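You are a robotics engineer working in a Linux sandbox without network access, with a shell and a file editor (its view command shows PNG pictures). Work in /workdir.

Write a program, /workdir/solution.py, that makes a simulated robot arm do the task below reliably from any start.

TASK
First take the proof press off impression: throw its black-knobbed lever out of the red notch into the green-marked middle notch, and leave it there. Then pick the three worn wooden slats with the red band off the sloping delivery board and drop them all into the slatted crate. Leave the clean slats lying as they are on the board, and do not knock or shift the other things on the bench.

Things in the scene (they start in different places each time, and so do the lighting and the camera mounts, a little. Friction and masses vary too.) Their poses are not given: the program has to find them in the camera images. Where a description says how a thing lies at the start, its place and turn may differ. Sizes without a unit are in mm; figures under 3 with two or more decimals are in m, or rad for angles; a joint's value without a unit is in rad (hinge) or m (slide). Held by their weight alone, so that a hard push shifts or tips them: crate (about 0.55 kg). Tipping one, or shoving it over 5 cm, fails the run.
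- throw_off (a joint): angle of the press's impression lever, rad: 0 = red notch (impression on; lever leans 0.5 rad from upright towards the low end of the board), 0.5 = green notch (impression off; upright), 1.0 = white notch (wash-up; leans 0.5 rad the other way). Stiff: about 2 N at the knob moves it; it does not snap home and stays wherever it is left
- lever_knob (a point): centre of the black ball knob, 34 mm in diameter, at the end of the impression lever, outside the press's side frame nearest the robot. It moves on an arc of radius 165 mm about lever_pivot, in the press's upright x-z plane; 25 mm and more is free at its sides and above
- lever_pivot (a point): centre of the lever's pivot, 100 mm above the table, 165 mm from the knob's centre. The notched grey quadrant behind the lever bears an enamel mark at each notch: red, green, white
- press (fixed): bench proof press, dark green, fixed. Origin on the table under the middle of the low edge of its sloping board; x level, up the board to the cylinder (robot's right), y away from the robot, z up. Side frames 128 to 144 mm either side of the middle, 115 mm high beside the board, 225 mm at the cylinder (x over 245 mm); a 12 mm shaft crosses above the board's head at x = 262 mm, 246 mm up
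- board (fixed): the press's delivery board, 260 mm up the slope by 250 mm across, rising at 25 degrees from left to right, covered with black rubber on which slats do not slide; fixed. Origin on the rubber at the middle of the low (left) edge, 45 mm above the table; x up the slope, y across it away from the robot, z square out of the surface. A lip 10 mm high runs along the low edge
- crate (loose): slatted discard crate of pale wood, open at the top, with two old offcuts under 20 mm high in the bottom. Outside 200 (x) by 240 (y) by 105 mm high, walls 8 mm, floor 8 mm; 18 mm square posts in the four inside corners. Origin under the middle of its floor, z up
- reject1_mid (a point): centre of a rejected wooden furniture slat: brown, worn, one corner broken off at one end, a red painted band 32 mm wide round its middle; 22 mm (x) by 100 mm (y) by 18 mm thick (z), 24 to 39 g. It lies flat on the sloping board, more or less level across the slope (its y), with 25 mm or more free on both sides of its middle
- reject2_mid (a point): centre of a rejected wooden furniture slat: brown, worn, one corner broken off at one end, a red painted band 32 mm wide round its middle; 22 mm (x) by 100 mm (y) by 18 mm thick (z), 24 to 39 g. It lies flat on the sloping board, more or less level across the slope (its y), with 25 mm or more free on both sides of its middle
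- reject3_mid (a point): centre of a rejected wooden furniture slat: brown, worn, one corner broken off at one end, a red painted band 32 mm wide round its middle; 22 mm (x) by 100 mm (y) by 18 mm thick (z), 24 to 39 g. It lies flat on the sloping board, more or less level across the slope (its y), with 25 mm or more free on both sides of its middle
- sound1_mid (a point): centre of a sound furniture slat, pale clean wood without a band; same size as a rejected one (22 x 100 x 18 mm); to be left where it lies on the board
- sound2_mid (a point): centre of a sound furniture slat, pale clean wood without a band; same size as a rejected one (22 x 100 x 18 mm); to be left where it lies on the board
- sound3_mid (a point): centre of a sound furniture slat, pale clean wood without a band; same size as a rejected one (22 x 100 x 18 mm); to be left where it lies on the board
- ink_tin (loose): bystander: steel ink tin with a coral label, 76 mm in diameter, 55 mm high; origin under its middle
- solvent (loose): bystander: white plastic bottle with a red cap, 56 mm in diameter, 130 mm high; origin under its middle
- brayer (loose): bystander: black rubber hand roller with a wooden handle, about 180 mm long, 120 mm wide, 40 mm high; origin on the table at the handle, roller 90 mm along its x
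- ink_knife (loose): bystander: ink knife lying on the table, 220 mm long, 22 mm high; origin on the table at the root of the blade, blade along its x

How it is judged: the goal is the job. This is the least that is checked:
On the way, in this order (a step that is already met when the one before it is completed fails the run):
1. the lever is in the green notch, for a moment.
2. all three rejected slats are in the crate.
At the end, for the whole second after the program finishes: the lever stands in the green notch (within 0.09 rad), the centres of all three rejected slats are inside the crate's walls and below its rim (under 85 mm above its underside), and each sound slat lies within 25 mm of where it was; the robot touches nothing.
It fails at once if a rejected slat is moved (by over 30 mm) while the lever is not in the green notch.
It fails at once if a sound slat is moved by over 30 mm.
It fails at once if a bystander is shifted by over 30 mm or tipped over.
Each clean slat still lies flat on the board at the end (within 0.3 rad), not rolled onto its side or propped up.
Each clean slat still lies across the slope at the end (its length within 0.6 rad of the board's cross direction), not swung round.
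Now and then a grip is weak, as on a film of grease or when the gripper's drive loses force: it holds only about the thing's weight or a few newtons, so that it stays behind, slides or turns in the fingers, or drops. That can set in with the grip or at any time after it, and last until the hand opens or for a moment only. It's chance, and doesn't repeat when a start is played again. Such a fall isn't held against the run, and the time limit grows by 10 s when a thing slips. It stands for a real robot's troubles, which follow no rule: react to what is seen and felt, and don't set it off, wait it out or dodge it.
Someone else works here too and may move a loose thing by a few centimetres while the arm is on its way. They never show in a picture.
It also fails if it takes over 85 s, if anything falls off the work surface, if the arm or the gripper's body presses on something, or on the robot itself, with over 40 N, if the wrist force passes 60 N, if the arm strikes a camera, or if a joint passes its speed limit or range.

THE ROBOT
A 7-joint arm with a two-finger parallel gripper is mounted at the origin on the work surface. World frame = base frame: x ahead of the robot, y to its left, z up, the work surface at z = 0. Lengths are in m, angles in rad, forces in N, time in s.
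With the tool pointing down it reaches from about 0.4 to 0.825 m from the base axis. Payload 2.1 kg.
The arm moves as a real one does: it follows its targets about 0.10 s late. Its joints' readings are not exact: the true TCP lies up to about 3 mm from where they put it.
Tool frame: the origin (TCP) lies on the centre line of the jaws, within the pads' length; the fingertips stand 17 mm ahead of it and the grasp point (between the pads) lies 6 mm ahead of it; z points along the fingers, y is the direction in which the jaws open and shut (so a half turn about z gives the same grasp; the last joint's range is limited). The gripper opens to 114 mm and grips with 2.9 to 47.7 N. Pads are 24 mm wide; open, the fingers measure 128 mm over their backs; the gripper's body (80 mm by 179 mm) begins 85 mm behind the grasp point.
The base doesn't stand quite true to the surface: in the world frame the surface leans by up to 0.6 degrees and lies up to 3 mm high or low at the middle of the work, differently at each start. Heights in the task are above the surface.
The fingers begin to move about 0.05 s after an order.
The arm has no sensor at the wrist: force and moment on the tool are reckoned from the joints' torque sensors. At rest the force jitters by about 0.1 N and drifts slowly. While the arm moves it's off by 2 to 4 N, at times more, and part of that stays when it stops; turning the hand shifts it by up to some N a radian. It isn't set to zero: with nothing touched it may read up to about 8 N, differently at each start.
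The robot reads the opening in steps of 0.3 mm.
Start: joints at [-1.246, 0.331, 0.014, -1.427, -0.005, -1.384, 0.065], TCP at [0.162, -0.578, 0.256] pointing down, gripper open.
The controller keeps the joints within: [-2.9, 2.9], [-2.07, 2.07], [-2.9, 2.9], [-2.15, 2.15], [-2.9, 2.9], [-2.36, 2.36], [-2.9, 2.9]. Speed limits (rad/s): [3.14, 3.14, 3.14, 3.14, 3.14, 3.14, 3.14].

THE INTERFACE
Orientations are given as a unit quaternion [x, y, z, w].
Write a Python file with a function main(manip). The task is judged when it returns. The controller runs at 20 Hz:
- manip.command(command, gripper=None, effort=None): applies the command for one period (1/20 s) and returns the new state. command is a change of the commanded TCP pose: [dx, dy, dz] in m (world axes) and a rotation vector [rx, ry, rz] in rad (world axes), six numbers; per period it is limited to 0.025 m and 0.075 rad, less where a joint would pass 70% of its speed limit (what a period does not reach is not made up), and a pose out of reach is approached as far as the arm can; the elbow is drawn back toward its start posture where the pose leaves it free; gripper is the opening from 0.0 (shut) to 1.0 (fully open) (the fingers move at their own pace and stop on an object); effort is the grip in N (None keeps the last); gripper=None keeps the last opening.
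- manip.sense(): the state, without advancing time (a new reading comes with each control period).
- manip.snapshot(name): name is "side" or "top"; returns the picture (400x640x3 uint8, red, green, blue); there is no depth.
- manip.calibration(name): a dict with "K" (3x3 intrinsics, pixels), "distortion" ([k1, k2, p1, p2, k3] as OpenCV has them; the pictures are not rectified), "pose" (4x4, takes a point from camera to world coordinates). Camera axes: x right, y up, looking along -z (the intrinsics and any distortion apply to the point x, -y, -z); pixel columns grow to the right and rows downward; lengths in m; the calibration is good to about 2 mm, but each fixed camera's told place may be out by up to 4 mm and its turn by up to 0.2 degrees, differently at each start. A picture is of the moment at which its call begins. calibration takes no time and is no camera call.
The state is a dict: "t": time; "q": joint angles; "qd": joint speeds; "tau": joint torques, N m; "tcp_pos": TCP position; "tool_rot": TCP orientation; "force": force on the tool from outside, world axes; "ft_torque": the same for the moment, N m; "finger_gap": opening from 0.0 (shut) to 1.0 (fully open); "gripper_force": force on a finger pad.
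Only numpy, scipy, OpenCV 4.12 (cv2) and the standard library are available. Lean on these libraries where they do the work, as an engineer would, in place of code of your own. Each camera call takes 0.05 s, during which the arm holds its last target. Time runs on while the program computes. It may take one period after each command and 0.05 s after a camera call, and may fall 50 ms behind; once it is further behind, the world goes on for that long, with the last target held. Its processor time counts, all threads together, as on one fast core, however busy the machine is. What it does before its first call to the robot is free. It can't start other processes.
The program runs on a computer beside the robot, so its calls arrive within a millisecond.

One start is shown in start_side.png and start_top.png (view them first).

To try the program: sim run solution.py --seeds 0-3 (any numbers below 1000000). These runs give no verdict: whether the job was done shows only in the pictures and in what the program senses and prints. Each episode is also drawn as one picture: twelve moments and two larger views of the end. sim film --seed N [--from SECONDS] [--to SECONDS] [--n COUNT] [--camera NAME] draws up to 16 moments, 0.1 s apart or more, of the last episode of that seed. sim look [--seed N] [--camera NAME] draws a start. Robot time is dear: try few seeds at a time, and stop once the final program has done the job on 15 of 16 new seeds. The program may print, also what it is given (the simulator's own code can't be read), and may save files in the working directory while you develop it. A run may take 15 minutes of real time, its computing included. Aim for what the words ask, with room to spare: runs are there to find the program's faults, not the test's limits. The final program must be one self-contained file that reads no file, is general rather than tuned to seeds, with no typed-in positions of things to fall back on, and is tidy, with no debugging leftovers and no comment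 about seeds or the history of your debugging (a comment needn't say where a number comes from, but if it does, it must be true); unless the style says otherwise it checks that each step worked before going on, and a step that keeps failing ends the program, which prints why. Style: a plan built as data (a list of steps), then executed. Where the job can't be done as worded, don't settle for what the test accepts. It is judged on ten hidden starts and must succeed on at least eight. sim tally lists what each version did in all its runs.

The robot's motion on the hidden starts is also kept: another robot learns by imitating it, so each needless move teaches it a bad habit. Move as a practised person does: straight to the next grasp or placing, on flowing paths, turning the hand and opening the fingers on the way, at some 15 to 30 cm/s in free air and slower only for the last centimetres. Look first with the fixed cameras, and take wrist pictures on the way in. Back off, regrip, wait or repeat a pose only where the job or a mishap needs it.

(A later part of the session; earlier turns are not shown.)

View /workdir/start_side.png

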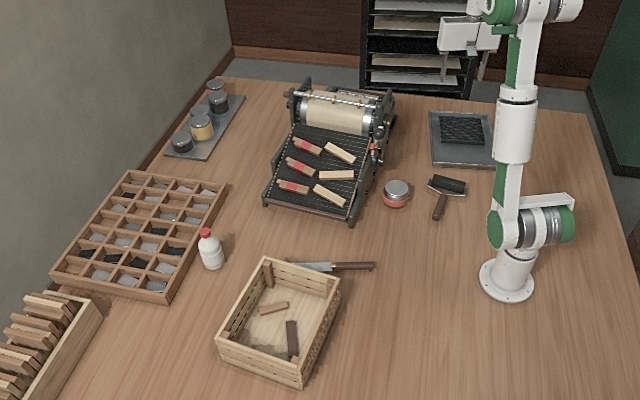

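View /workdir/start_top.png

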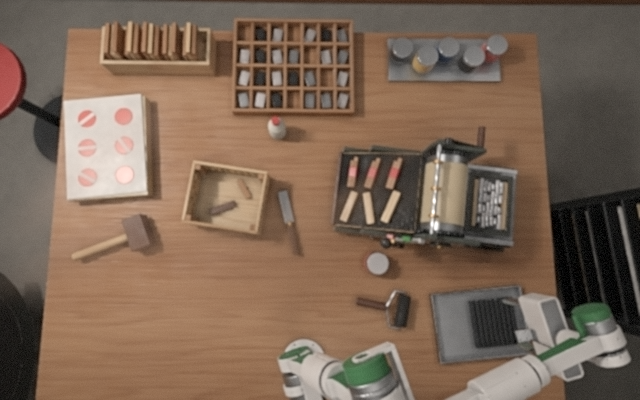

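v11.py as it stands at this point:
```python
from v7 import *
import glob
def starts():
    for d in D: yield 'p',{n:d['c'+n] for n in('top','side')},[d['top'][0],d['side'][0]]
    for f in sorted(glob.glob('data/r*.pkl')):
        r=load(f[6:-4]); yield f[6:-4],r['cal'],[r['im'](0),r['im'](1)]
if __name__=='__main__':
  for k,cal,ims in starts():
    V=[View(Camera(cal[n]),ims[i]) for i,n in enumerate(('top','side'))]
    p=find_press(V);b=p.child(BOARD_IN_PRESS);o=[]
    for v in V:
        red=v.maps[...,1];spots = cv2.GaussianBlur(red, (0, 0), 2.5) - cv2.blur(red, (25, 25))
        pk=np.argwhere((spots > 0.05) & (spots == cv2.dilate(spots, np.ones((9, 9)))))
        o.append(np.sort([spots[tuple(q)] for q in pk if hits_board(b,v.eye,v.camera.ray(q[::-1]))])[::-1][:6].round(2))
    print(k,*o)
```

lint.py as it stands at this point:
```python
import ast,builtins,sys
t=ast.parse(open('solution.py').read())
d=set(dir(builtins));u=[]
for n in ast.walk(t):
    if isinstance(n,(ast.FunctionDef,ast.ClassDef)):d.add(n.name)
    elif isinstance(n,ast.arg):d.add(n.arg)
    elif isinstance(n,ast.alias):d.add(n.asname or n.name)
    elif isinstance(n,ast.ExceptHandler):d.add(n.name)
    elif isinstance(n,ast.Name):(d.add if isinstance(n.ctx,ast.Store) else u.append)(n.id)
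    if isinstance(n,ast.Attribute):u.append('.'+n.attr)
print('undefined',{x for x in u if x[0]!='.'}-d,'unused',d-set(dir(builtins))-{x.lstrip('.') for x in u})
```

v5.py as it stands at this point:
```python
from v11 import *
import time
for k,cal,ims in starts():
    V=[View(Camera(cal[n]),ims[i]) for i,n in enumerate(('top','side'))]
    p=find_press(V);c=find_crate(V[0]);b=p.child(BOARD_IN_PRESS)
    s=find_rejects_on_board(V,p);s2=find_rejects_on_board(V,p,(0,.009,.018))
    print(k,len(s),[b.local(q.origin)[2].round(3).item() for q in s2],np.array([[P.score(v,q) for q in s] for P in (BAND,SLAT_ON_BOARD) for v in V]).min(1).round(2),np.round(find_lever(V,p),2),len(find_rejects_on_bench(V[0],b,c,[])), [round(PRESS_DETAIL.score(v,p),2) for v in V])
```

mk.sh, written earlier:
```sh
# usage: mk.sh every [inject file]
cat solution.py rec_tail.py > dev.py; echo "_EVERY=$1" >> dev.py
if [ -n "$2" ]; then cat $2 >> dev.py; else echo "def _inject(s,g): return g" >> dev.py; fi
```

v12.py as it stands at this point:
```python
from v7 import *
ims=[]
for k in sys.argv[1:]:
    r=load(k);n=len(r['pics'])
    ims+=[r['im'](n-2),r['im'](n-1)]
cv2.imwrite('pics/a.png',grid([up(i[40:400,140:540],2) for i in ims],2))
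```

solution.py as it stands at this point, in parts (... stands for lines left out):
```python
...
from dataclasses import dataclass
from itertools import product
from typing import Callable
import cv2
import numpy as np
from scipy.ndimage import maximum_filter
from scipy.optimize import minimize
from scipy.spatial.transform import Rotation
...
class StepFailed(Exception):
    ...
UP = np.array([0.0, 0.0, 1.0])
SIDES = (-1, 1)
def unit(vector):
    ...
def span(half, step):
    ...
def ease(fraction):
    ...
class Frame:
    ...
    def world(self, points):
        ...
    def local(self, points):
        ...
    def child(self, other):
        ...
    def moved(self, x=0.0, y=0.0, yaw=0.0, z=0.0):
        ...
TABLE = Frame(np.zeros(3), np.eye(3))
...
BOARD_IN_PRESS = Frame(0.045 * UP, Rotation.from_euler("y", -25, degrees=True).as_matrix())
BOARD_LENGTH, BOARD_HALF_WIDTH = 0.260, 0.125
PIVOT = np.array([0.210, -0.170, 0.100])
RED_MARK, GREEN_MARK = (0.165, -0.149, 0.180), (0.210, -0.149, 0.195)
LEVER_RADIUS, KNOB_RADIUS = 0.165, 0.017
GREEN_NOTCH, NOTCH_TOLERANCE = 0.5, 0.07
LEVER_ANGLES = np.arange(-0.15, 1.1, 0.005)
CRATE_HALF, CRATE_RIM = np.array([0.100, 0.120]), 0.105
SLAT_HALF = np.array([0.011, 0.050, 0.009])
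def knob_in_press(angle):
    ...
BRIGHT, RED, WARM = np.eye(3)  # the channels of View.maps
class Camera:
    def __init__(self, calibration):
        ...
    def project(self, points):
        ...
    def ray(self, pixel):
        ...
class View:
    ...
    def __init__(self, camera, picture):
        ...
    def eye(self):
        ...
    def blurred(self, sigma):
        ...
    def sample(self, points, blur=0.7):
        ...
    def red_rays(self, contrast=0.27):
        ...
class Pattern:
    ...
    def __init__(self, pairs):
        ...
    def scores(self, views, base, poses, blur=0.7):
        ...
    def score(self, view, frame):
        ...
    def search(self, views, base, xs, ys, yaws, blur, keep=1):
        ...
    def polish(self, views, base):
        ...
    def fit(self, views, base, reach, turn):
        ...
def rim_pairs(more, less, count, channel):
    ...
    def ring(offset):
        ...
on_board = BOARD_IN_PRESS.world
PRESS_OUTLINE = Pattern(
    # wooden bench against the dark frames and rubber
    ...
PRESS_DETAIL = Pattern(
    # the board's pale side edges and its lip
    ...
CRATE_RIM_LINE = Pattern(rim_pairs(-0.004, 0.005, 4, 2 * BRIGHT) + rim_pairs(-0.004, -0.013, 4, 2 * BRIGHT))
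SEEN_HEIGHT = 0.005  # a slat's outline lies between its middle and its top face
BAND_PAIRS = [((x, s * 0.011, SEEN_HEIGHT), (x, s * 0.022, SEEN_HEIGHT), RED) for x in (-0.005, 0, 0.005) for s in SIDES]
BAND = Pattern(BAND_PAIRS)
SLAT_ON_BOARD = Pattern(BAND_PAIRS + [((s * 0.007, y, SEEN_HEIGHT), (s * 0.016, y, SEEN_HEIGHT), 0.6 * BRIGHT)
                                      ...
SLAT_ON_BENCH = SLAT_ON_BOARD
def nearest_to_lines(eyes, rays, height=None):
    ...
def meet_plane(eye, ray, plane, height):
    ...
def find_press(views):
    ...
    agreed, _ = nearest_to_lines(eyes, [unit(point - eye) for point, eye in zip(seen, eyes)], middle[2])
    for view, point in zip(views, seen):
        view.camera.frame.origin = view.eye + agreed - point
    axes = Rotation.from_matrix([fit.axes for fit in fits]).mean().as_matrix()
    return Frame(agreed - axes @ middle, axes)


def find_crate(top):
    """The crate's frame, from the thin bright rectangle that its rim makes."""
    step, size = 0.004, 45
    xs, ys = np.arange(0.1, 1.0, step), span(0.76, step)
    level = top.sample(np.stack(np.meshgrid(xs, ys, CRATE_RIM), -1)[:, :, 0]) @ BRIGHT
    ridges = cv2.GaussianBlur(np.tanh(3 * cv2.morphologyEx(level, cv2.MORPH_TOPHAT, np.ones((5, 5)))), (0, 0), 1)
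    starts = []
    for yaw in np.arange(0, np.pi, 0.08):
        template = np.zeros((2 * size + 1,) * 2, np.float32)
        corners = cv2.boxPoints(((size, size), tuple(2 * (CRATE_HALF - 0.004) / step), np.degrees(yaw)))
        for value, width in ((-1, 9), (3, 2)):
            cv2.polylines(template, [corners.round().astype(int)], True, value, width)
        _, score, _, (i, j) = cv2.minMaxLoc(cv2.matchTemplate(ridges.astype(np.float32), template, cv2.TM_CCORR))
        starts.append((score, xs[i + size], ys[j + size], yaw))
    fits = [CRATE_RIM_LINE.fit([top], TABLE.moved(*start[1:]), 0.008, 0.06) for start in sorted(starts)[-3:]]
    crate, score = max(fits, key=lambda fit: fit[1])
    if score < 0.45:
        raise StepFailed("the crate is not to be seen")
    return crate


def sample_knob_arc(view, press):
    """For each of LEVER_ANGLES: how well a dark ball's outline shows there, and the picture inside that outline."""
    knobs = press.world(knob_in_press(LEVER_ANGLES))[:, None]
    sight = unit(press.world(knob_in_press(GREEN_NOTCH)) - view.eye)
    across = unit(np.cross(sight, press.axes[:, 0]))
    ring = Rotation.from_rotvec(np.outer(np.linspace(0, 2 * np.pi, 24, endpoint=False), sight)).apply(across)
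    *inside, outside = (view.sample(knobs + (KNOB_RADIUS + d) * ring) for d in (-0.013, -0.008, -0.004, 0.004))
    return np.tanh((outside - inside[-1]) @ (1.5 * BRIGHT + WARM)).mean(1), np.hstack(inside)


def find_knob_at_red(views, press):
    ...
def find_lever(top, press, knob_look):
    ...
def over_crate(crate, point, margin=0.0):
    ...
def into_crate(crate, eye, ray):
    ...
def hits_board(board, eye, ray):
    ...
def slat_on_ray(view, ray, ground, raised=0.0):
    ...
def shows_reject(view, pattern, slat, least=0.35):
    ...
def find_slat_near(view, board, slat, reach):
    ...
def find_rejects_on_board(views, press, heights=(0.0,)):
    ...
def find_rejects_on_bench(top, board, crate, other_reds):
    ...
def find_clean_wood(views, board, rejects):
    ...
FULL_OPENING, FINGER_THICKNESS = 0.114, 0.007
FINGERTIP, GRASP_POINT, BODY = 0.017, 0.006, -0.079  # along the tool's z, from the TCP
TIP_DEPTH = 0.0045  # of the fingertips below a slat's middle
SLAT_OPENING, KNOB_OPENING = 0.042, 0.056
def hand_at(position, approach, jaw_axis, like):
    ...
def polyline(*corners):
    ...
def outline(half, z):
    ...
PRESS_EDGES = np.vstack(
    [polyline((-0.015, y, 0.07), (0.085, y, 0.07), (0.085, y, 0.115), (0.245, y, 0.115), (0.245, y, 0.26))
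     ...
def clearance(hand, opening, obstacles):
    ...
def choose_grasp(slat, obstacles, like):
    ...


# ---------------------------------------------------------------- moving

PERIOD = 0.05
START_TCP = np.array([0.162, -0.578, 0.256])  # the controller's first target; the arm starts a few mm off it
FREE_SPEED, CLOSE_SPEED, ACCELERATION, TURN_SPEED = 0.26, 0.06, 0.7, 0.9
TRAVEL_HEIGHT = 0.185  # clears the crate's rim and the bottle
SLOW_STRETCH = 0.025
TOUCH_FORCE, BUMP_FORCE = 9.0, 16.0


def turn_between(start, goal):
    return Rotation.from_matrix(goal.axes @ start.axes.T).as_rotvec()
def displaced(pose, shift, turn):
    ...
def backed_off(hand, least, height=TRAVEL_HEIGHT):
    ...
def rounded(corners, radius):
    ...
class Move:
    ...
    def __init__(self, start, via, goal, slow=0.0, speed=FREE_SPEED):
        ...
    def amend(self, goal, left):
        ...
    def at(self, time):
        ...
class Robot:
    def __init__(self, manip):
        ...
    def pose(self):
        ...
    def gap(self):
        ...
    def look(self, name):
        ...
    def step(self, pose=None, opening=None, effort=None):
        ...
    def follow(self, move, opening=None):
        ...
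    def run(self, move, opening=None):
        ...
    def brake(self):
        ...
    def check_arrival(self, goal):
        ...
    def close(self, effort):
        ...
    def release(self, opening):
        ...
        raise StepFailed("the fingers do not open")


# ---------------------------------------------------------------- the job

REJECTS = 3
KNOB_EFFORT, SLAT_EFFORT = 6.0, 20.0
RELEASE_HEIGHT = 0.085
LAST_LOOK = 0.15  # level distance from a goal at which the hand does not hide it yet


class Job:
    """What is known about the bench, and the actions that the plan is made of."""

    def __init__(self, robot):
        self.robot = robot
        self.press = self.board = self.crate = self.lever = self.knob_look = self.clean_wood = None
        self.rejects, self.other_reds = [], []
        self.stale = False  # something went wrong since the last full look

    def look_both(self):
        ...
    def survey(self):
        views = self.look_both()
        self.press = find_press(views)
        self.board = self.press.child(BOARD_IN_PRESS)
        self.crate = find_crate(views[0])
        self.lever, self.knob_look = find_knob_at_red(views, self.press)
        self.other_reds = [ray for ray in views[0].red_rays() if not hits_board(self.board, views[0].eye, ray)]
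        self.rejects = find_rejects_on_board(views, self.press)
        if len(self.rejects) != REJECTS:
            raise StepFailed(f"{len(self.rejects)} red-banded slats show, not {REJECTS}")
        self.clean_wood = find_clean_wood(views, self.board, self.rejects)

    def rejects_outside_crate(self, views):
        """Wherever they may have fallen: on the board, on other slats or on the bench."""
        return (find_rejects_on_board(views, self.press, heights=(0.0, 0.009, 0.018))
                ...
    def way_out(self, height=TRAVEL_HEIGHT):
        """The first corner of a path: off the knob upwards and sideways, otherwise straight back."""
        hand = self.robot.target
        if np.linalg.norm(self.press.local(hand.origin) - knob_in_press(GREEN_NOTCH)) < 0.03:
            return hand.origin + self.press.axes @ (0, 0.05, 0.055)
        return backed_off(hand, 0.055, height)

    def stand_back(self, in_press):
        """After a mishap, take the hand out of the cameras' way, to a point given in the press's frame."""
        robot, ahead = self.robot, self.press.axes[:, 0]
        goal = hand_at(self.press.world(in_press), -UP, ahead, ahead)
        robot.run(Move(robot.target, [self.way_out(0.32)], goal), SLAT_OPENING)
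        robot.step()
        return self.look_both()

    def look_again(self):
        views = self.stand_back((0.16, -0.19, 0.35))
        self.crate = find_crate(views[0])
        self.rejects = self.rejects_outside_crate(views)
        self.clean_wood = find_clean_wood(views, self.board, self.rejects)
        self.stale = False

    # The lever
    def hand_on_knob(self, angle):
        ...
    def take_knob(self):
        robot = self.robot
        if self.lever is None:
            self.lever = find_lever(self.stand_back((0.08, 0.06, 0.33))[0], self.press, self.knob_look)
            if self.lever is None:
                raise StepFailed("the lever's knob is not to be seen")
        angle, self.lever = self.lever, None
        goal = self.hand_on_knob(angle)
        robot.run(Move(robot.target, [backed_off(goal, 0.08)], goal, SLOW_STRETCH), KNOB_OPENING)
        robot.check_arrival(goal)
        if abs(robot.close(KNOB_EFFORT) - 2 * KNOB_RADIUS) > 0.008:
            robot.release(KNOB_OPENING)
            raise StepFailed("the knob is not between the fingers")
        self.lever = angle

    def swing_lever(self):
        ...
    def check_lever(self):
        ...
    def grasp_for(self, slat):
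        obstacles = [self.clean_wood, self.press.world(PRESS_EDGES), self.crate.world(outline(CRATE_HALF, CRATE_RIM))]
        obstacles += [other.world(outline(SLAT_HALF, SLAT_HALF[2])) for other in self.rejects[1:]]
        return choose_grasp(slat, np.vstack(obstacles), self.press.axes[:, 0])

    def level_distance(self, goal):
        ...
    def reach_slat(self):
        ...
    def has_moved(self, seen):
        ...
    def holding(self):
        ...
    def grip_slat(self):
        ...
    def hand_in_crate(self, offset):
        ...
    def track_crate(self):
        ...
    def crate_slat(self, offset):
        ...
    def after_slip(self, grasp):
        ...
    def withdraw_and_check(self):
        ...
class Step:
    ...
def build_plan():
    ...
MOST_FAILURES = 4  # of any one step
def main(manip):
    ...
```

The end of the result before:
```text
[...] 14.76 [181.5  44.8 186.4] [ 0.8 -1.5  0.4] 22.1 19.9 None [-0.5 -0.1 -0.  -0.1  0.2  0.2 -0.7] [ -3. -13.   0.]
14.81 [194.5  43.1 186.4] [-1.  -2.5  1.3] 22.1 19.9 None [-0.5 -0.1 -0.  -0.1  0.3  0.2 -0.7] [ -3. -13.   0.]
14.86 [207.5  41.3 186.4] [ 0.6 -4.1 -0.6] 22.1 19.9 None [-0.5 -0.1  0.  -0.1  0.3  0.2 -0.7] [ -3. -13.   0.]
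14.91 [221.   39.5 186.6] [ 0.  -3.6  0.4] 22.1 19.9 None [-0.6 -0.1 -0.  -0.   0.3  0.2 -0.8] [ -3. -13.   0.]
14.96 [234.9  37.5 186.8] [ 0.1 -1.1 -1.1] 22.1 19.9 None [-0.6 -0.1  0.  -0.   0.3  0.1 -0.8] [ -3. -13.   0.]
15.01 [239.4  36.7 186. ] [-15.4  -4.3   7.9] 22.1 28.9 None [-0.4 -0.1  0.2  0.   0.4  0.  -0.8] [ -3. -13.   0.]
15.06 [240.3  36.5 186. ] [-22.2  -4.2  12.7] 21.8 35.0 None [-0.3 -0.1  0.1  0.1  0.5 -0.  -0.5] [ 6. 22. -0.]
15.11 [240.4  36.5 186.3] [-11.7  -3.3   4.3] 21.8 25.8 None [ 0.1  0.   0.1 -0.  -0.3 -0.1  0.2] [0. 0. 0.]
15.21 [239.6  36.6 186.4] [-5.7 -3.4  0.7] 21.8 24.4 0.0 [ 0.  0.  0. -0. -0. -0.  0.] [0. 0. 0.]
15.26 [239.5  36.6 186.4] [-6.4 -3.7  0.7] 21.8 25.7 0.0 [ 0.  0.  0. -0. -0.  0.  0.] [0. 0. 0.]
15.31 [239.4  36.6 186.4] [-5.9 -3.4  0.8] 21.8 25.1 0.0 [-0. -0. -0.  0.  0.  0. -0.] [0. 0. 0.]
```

```bash
cd /workdir; cat > v16.py <<'E'
from v11 import *
def cands(top):
    step, size = 0.004, 45
    xs, ys = np.arange(0.1, 1.0, step), span(0.76, step)
    level = top.sample(np.stack(np.meshgrid(xs, ys, CRATE_RIM), -1)[:, :, 0]) @ BRIGHT
    ridges = cv2.GaussianBlur(np.tanh(3 * cv2.morphologyEx(level, cv2.MORPH_TOPHAT, np.ones((5, 5)))), (0, 0), 1)
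    best=0;R=[]
    for yaw in np.arange(0, np.pi, 0.08):
        template = np.zeros((2 * size + 1,) * 2, np.float32)
        corners = cv2.boxPoints(((size, size), tuple(2 * (CRATE_HALF - 0.004) / step), np.degrees(yaw)))
        for value, width in ((-1, 9), (3, 2)):
            cv2.polylines(template, [corners.round().astype(int)], True, value, width)
        R.append(cv2.matchTemplate(ridges.astype(np.float32), template, cv2.TM_CCORR))
    R=np.array(R);M=R.max(0);A=R.argmax(0)*.08
    pk=np.argwhere(M==maximum_filter(M,25));pk=sorted(pk,key=lambda p:-M[tuple(p)])[:3]
    return [(M[j,i],TABLE.moved(xs[i+size],ys[j+size],A[j,i])) for j,i in pk]
def show(k,V):
    o=[]
    for s,f in cands(V[0]):
        f,sc=CRATE_RIM_LINE.fit(V[:1],f,.008,.06);o.append('(%.2f %.2f) %4d %.2f %.2f'%(*f.origin[:2],s,sc,CRATE_RIM_LINE.fit(V[1:],f,.012,.03)[1]))
    print(k,' | '.join(o))
for k,cal,ims in starts():
    show(k,[View(Camera(cal[n]),ims[i]) for i,n in enumerate(('top','side'))])
r=load('3549520');P=r['pics']
i=[i for i,p in enumerate(P) if p[0]=='top' and 10.5<p[1]['t']<11.2][0]
V=[View(Camera(r['cal'][n]),r['im'](i+j)) for j,n in enumerate(('top','side'))];show('again',V);print(find_crate(V[0]))
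cv2.imwrite('pics/a.png',grid([up(r['im'](i),1.5),up(r['im'](i+1),1.5)],2))
E
python3 v16.py
```

View /workdir/pics/a.png

```text
p (0.57 0.27)  585 0.72 0.72 | (0.68 -0.39)  551 0.50 0.24 | (0.72 -0.08)  371 0.33 0.18
p (0.56 0.32)  783 0.73 0.86 | (0.60 -0.44)  410 0.46 0.32 | (0.61 -0.54)  394 0.37 0.24
p (0.55 0.32)  693 0.77 0.77 | (0.51 -0.57)  408 0.38 0.15 | (0.55 -0.26)  369 0.38 0.32
p (0.42 0.30)  830 0.78 0.79 | (0.52 -0.56)  483 0.43 0.27 | (0.58 -0.44)  373 0.33 0.21
p (0.53 0.35)  555 0.72 0.57 | (0.79 -0.05)  375 0.34 0.25 | (0.57 -0.51)  375 0.47 0.17
p (0.50 0.29)  616 0.74 0.80 | (0.67 -0.42)  439 0.53 0.30 | (0.59 -0.12)  386 0.46 0.34
p (0.54 0.30)  625 0.75 0.73 | (0.55 -0.47)  461 0.44 0.31 | (0.57 -0.17)  405 0.41 0.35
p (0.59 0.23)  679 0.67 0.66 | (0.52 -0.49)  428 0.54 0.14 | (0.71 0.02)  416 0.37 0.32
p (0.46 0.23)  797 0.76 0.70 | (0.56 -0.51)  525 0.52 0.24 | (0.59 -0.17)  407 0.38 0.38
p (0.53 0.24)  578 0.63 0.69 | (0.66 -0.42)  503 0.49 0.27 | (0.72 0.00)  399 0.36 0.36
3431302 (0.59 0.23)  677 0.67 0.65 | (0.52 -0.49)  424 0.54 0.15 | (0.71 0.02)  414 0.38 0.32
3538192 (0.58 0.23)  752 0.75 0.74 | (0.53 -0.53)  517 0.48 0.16 | (0.53 -0.17)  437 0.47 0.33
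3549520 (0.58 -0.41)  511 0.52 0.22 | (0.57 0.32)  417 0.66 0.78 | (0.64 -0.14)  364 0.28 0.22
3615746 (0.42 0.30)  828 0.77 0.79 | (0.52 -0.56)  480 0.42 0.27 | (0.58 -0.44)  367 0.34 0.22
3628502 (0.44 -0.52)  619 0.62 0.33 | (0.50 0.25)  607 0.71 0.80 | (0.53 -0.27)  465 0.42 0.34
3655081 (0.50 -0.57)  536 0.54 0.34 | (0.52 0.19)  486 0.67 0.81 | (0.72 -0.04)  353 0.30 0.28
3762768 (0.56 0.24)  606 0.73 0.84 | (0.66 -0.49)  437 0.48 0.26 | (0.72 -0.00)  410 0.35 0.29
3872444 (0.54 0.25)  732 0.71 0.77 | (0.58 -0.54)  385 0.36 0.16 | (0.77 -0.03)  346 0.30 0.23
3932710 (0.59 -0.47)  543 0.46 0.31 | (0.55 0.25)  516 0.69 0.72 | (0.57 -0.21)  387 0.43 0.44
3969886 (0.53 0.33)  613 0.71 0.66 | (0.55 -0.49)  387 0.28 0.18 | (0.61 -0.43)  366 0.34 0.13
again (0.58 -0.41)  522 0.52 0.21 | (0.57 0.32)  414 0.67 0.79 | (0.72 0.13)  380 0.34 0.27
Frame(origin=array([ 0.5801, -0.4086,  0.    ]), axes=array([[ 0.0873, -0.9962,  0.    ],
       [ 0.9962,  0.0873,  0.    ],
       [ 0.    ,  0.    ,  1.    ]]))
```

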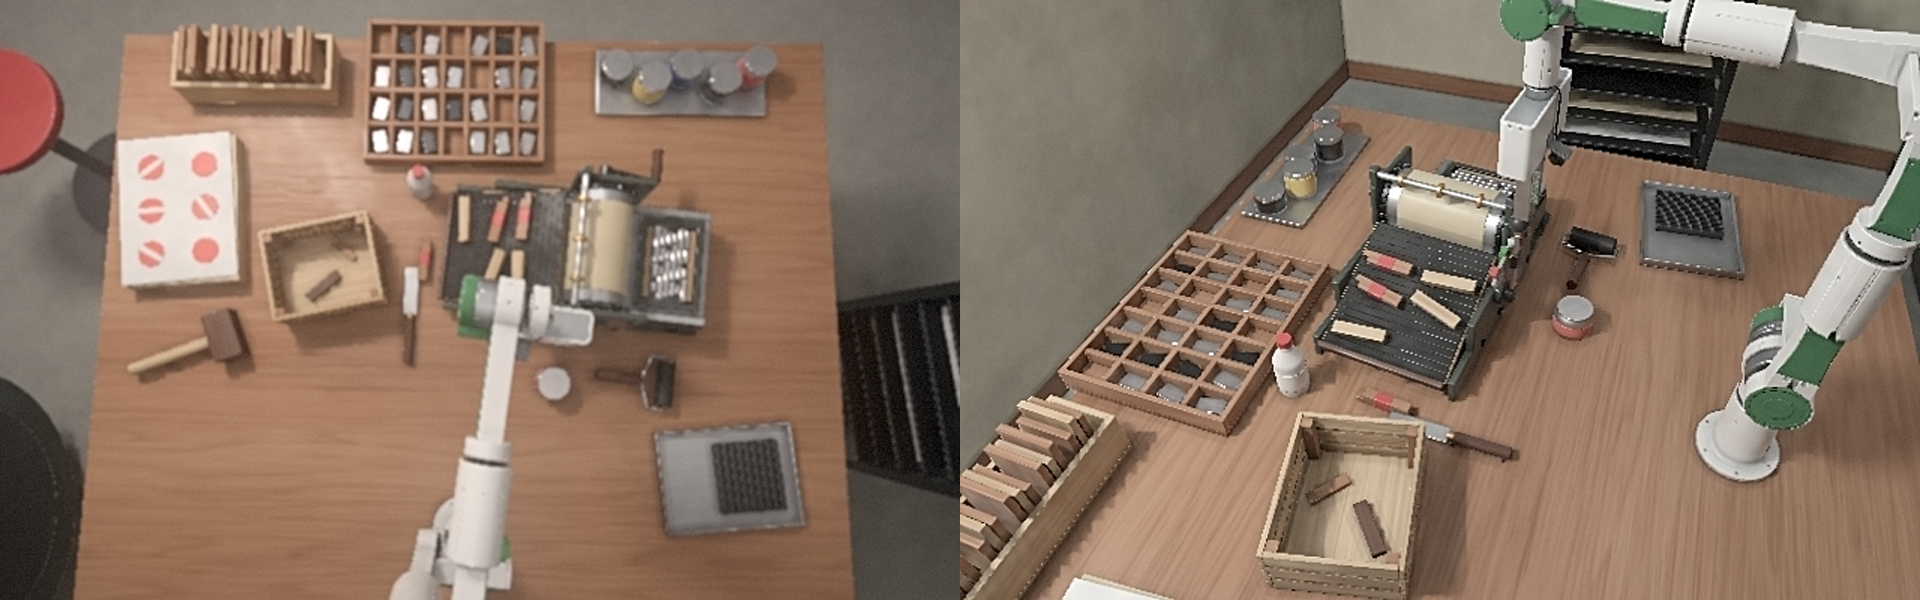

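```bash
cd /workdir; cat > ed.py <<'E'
s=open('solution.py').read()
def rep(a,b):
    global s
    assert s.count(a)>=1,a
    s=s.replace(a,b)
def between(a,b,new):
    global s
    i=s.index(a);j=s.index(b,i);s=s[:i]+new+s[j:]
def save(): open('solution.py','w').write(s)
E
python3 - <<'E'
from ed import *
between('def find_crate','def sample_knob_arc','''def find_crate(views, press):
    """The crate's frame, from the thin bright rectangle of wood that its rim makes in the top picture."""
    step, size = 0.004, 45
    xs, ys = np.arange(0.1, 1.0, step), span(0.76, step)
    grid = np.stack(np.meshgrid(xs, ys, CRATE_RIM), -1)[:, :, 0]
    bright, _, warm = cv2.split(views[0].sample(grid))
    ridges = np.tanh(3 * cv2.morphologyEx(bright, cv2.MORPH_TOPHAT, np.ones((5, 5))))
    x, y, _ = np.moveaxis(press.local(grid), -1, 0)
    ridges[(warm < 0.4) | (x > -0.02) & (np.abs(y) < 0.18)] = 0
    ridges = cv2.GaussianBlur(ridges, (0, 0), 1)
    yaws, matches = np.arange(0, np.pi, 0.08), []
    for yaw in yaws:
        template = np.zeros((2 * size + 1,) * 2, np.float32)
        corners = cv2.boxPoints(((size, size), tuple(2 * (CRATE_HALF - 0.004) / step), np.degrees(yaw)))
        for value, width in ((-1, 9), (3, 2)):
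            cv2.polylines(template, [corners.round().astype(int)], True, value, width)
        matches.append(cv2.matchTemplate(ridges, template, cv2.TM_CCORR))
    best, yaw = np.max(matches, 0), yaws[np.argmax(matches, 0)]
    peaks = sorted(map(tuple, np.argwhere(best == maximum_filter(best, 15))), key=best.__getitem__)[-3:]
    fits = [CRATE_RIM_LINE.fit(views, TABLE.moved(xs[i + size], ys[j + size], yaw[j, i]), 0.008, 0.06) for j, i in peaks]
    crate, score = max(fits, key=lambda fit: fit[1])
    if score < 0.42:
        raise StepFailed("the crate is not to be seen")
    return crate


def find_bottle(views):
    """Points round the cap and the shoulder of the bottle, found by its red cap; none if it does not show."""
    eyes, turn = [view.eye for view in views], np.linspace(0, 2 * np.pi, 24)
    circle, points = np.column_stack([np.cos(turn), np.sin(turn), 0 * turn]), [np.empty((0, 3))]
    for rays in product(*(view.red_rays(0.6) for view in views)):
        cap, miss = nearest_to_lines(eyes, rays)
        if miss < 0.006 and abs(cap[2] - 0.122) < 0.015:
            points += [(cap[0], cap[1], z) + radius * circle for radius, z in ((0.016, 0.132), (0.029, 0.105))]
    return np.vstack(points)


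''')
rep('''        self.crate = find_crate(views[0])
        self.lever''','''        self.crate = find_crate(views, self.press)
        self.lever''')
rep('''        self.crate = find_crate(views[0])
''','''        self.crate = find_crate(views, self.press)
''')
rep('''        self.clean_wood = find_clean_wood(views, self.board, self.rejects)

    def rejects_outside''','''        self.clean_wood = find_clean_wood(views, self.board, self.rejects)
        self.bottle = find_bottle(views)
        self.bottle = self.bottle[np.abs(self.board.local(self.bottle)[:, 2]) > 0]

    def rejects_outside''')
rep('''        self.bottle = self.bottle[np.abs(self.board.local(self.bottle)[:, 2]) > 0]
''','')
rep("def find_bottle(views):","def find_bottle(views, board):")
rep("for rays in product(*(view.red_rays(0.6) for view in views)):","for rays in product(*([ray for ray in view.red_rays() if not hits_board(board, view.eye, ray)] for view in views)):")
rep("find_bottle(views)\n","find_bottle(views, self.board)\n")
rep("self.clean_wood = None","self.clean_wood = self.bottle = None")
rep("obstacles = [self.clean_wood, self.press.world(PRESS_EDGES), self.crate.world(outline(CRATE_HALF, CRATE_RIM))]","obstacles = [self.clean_wood, self.bottle, self.press.world(PRESS_EDGES),\n                     self.crate.world(outline(CRATE_HALF, CRATE_RIM))]")
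rep("self.stand_back((0.16, -0.19, 0.35))","self.stand_back(BOARD_LOOKOUT)")
rep("self.stand_back((0.08, 0.06, 0.33))","self.stand_back(LEVER_LOOKOUT)")
rep("RELEASE_HEIGHT = 0.085\n","RELEASE_HEIGHT = 0.085\nBOARD_LOOKOUT, LEVER_LOOKOUT = (0.28, -0.19, 0.34), (0.08, 0.06, 0.33)  # in the press's frame\n")
between('        """The first corner of a path','    def stand_back','''        """The first corner of a path: clear of the knob if the hand is at or behind it, otherwise straight back."""
        hand = self.robot.target
        in_press = self.press.local(hand.origin)
        if np.linalg.norm(in_press - knob_in_press(GREEN_NOTCH)) < 0.03:
            return hand.origin + self.press.axes @ (0, 0.05, 0.055)
        if np.linalg.norm(in_press - BOARD_LOOKOUT) < 0.03:
            return hand.origin + self.press.axes @ (-0.13, 0.09, 0)
        return backed_off(hand, 0.055, height)

''')
save()
E
python3 lint.py
cat > v5.py <<'E'
from v11 import *
import time
for k,cal,ims in starts():
    t0=time.time()
    V=[View(Camera(cal[n]),ims[i]) for i,n in enumerate(('top','side'))]
    p=find_press(V);c=find_crate(V,p);b=p.child(BOARD_IN_PRESS)
    s=find_rejects_on_board(V,p);w=find_clean_wood(V,b,s);bo=find_bottle(V,b)
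    ob=np.vstack([w,bo,p.world(PRESS_EDGES),c.world(outline(CRATE_HALF,CRATE_RIM))]);t=time.time()-t0
    G=[choose_grasp(q,ob,p.axes[:,0]) for q in s]
    print(k,len(s),'%.2f'%t,c.origin[:2].round(2),[round(float(CRATE_RIM_LINE.score(v,c)),2) for v in V],round(find_knob_at_red(V,p)[0],2),len(bo),p.local(bo[:48]).mean(0).round(2),[(round(clearance(g,o,ob)*1e3),round(np.abs(q.local(g.origin)[:2]).max()*1e3)) for q,(g,o) in zip(s,G)])
E
python3 v5.py
```

```text
undefined set() unused {'main', '__init__', '_'}
p 3 0.31 [0.56 0.27] [0.71, 0.69] -0.03 48 [-0.04  0.19  0.12] [(31, 0), (44, 0), (10, 0)]
p 3 0.28 [0.56 0.32] [0.73, 0.86] 0.0 48 [-0.12  0.18  0.12] [(33, 0), (20, 0), (22, 0)]
p 3 0.28 [0.55 0.32] [0.73, 0.73] 0.01 48 [-0.27  0.19  0.12] [(18, 0), (25, 0), (19, 0)]
p 3 0.27 [0.42 0.3 ] [0.74, 0.75] 0.06 48 [-0.2   0.21  0.12] [(28, 0), (23, 0), (19, 0)]
p 3 0.28 [0.53 0.35] [0.71, 0.57] -0.04 48 [-0.1   0.13  0.12] [(15, 0), (24, 0), (19, 0)]
p 3 0.29 [0.5  0.29] [0.73, 0.79] 0.01 48 [-0.03  0.2   0.12] [(23, 0), (12, 0), (25, 0)]
p 3 0.29 [0.54 0.3 ] [0.75, 0.72] -0.06 48 [-0.12  0.15  0.12] [(16, 0), (33, 0), (15, 0)]
p 3 0.28 [0.59 0.23] [0.64, 0.64] -0.06 48 [-0.2   0.07  0.12] [(10, 0), (39, 0), (12, 0)]
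p 3 0.27 [0.46 0.23] [0.76, 0.69] 0.04 48 [-0.12  0.14  0.12] [(23, 0), (19, 0), (15, 0)]
p 3 0.27 [0.52 0.24] [0.62, 0.67] -0.02 48 [-0.04  0.22  0.12] [(35, 0), (40, 0), (8, 0)]
3431302 3 0.26 [0.59 0.23] [0.65, 0.64] -0.06 48 [-0.2   0.07  0.12] [(10, 0), (39, 0), (12, 0)]
3538192 3 0.25 [0.58 0.23] [0.74, 0.73] -0.02 48 [-0.12  0.18  0.12] [(39, 0), (25, 0), (23, 0)]
3549520 3 0.24 [0.57 0.32] [0.59, 0.75] -0.06 48 [-0.08  0.14  0.12] [(32, 0), (22, 0), (18, 0)]
3615746 3 0.24 [0.42 0.3 ] [0.74, 0.75] 0.06 48 [-0.2   0.21  0.12] [(29, 0), (23, 0), (19, 0)]
3628502 3 0.25 [0.5  0.25] [0.68, 0.79] 0.01 48 [-0.28  0.03  0.12] [(49, 0), (38, 0), (25, 0)]
3655081 3 0.25 [0.53 0.19] [0.66, 0.8] 0.05 48 [-0.24  0.12  0.12] [(11, 0), (29, 0), (28, 0)]
3762768 3 0.25 [0.56 0.24] [0.72, 0.83] 0.02 48 [-0.12  0.17  0.12] [(18, 0), (14, 0), (21, 0)]
3872444 3 0.25 [0.54 0.25] [0.7, 0.76] -0.05 48 [-0.13  0.18  0.12] [(39, 0), (19, 0), (15, 0)]
3932710 3 0.25 [0.55 0.25] [0.68, 0.71] 0.05 48 [-0.08  0.19  0.12] [(22, 0), (19, 0), (15, 0)]
3969886 3 0.25 [0.53 0.33] [0.68, 0.64] 0.02 48 [-0.16  0.19  0.12] [(20, 0), (31, 0), (17, 0)]
```

```bash
cd /workdir; sed -i 's/^TRAVEL_HEIGHT = 0.185/TRAVEL_HEIGHT = 0.195/' solution.py; sed -i 's/^_DROPS=.*/_DROPS=[0.035,None,0.12,None,0.06,None]/' inj.py; sh mk.sh 0 inj.py; sim run dev.py --seeds 15,18,19,20
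```

```text
seed 15: ran (35.13 s, 0.23 s of it while the program computed)
  peaks (forces smoothed over 0.04 s; joint_speed as a share of its limit): {'wrist_N': 7.52, 'joint_speed': 0.35}
  printed:
    lever0 -0.06 slats [[0.179, 0.064], [0.122, 0.058], [0.051, -0.051]]
    look_again 11.5 [([0.159, 0.064, 0.129], 0.009), ([0.106, 0.058, 0.105], 0.009), ([-0.044, -0.053, 0.01], -0.013)]
    'crate slat 1' failed at 11.6 s: the slat fell out of the fingers.
    'crate slat 1' failed at 15.4 s: the slat stayed behind.
    'crate slat 1' failed at 18.2 s: the slat stayed behind.
    grasp [ 0.    -0.015  0.012] 0.042 clear 5
    slat unseen at 23.4
    Lever seen at 0.49 rad; no reject shows outside the crate, 2 red bands show in it.
    clean wood: max dist 3.0 mm
    Job done.
    rec 3549520 t 33.8333
    arrive [[0, 0, 0], [1, -1, -1], [1, -1, 0], [0, -1, 0], [0, 0, 0], [0, -1, 0], [0, 0, 0], [0, 0, 0]]
seed 18: ran (28.72 s, 0.27 s of it while the program computed)
  peaks (forces smoothed over 0.04 s; joint_speed as a share of its limit): {'wrist_N': 46.71, 'joint_speed': 0.53}
  printed:
    lever0 -0.04 slats [[0.117, 0.058], [0.049, -0.052], [0.186, -0.061]]
    look_again 10.3 [([0.102, 0.057, 0.103], 0.009), ([0.007, -0.047, 0.058], 0.009), ([-0.054, -0.034, 0.01], -0.009)]
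    'crate slat 1' failed at 10.5 s: the slat fell out of the fingers.
    grasp [-0.008 -0.015  0.019] 0.042 clear 5
    slat unseen at 16.6
    'crate slat 2' failed at 19.7 s: the hand was stopped on its way to the crate.
    grasp [ 0.008 -0.     0.019] 0.042 clear 7
    Lever seen at 0.49 rad; no reject shows outside the crate, 3 red bands show in it.
    clean wood: max dist 15.0 mm
    Job done.
    rec 3598616 t 27.4167
    arrive [[0, 0, 0], [1, 0, 0], [0, 0, 0], [0, 1, 0], [0, -1, -1], [0, 0, -1]]
seed 19: ran (38.52 s, 0.32 s of it while the program computed)
  peaks (forces smoothed over 0.04 s; joint_speed as a share of its limit): {'wrist_N': 9.02, 'joint_speed': 0.4}
  printed:
    lever0 0.01 slats [[0.186, 0.06], [0.048, -0.056], [0.111, -0.056]]
    look_again 10.6 [([0.165, 0.06, 0.132], 0.009), ([0.005, -0.057, 0.057], 0.009), ([-0.106, -0.062, 0.007], 0.011)]
    'crate slat 1' failed at 10.7 s: the slat fell out of the fingers.
    slat unseen at 18.3
    look_again 25.7 [([0.005, -0.056, 0.057], 0.009), ([-0.241, -0.04, 0.007], 0.068)]
    'crate slat 2' failed at 25.8 s: the slat fell out of the fingers.
    grasp [ 0.008 -0.     0.019] 0.042 clear 6
    grasp [-0.003 -0.     0.016] 0.042 clear 14
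    slat unseen at 32.4
    Lever seen at 0.50 rad; no reject shows outside the crate, 3 red bands show in it.
    clean wood: max dist 0.0 mm
    Job done.
    rec 3759603 t 37.2167
    arrive [[0, 0, 0], [0, 0, -1], [0, 0, 0], [0, 0, 0], [0, 0, 0], [0, 0, 0], [0, 0, 0]]
seed 20: ran (41.03 s, 0.28 s of it while the program computed)
  peaks (forces smoothed over 0.04 s; joint_speed as a share of its limit): {'wrist_N': 13.17, 'joint_speed': 0.37}
  printed:
    lever0 0.02 slats [[0.117, 0.06], [0.052, 0.055], [0.184, -0.053]]
    look_again 10.0 [([0.103, 0.06, 0.103], 0.009), ([0.043, 0.054, 0.075], 0.009), ([-0.084, -0.04, 0.008], 0.002)]
    'crate slat 1' failed at 10.2 s: the slat fell out of the fingers.
    slat unseen at 17.7
    look_again 24.6 [([0.043, 0.054, 0.075], 0.009), ([-0.211, -0.094, 0.008], 0.056)]
    'crate slat 2' failed at 24.7 s: the slat fell out of the fingers.
    grasp [-0.003  0.     0.016] 0.042 clear 15
    slat unseen at 31.5
    'withdraw and check' failed at 36.2 s: a red-banded slat is still outside the crate.
    look_again 39.5 []
    'reach for slat 3' failed at 39.6 s: no red-banded slat shows outside the crate.
    'reach for slat 3' failed at 39.6 s: no red-banded slat shows outside the crate.
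    'reach for slat 3' failed at 39.6 s: no red-banded slat shows outside the crate.
    'reach for slat 3' failed at 39.6 s: no red-banded slat shows outside the crate.
    Giving up: 'reach for slat 3' failed 4 times.
    rec 3753137 t 39.7333
    arrive [[-1, 1, 0], [1, 0, 0], [0, 0, 0], [0, 0, 0], [1, 0, -2], [0, 0, 0], [0, 0, 0]]
seed 15 drawn, picture: /workdir/pics/film_33_15.png
seed 18 drawn, picture: /workdir/pics/film_33_18.png
seed 19 drawn, picture: /workdir/pics/film_33_19.png
seed 20 drawn, picture: /workdir/pics/film_33_20.png
4 run
```

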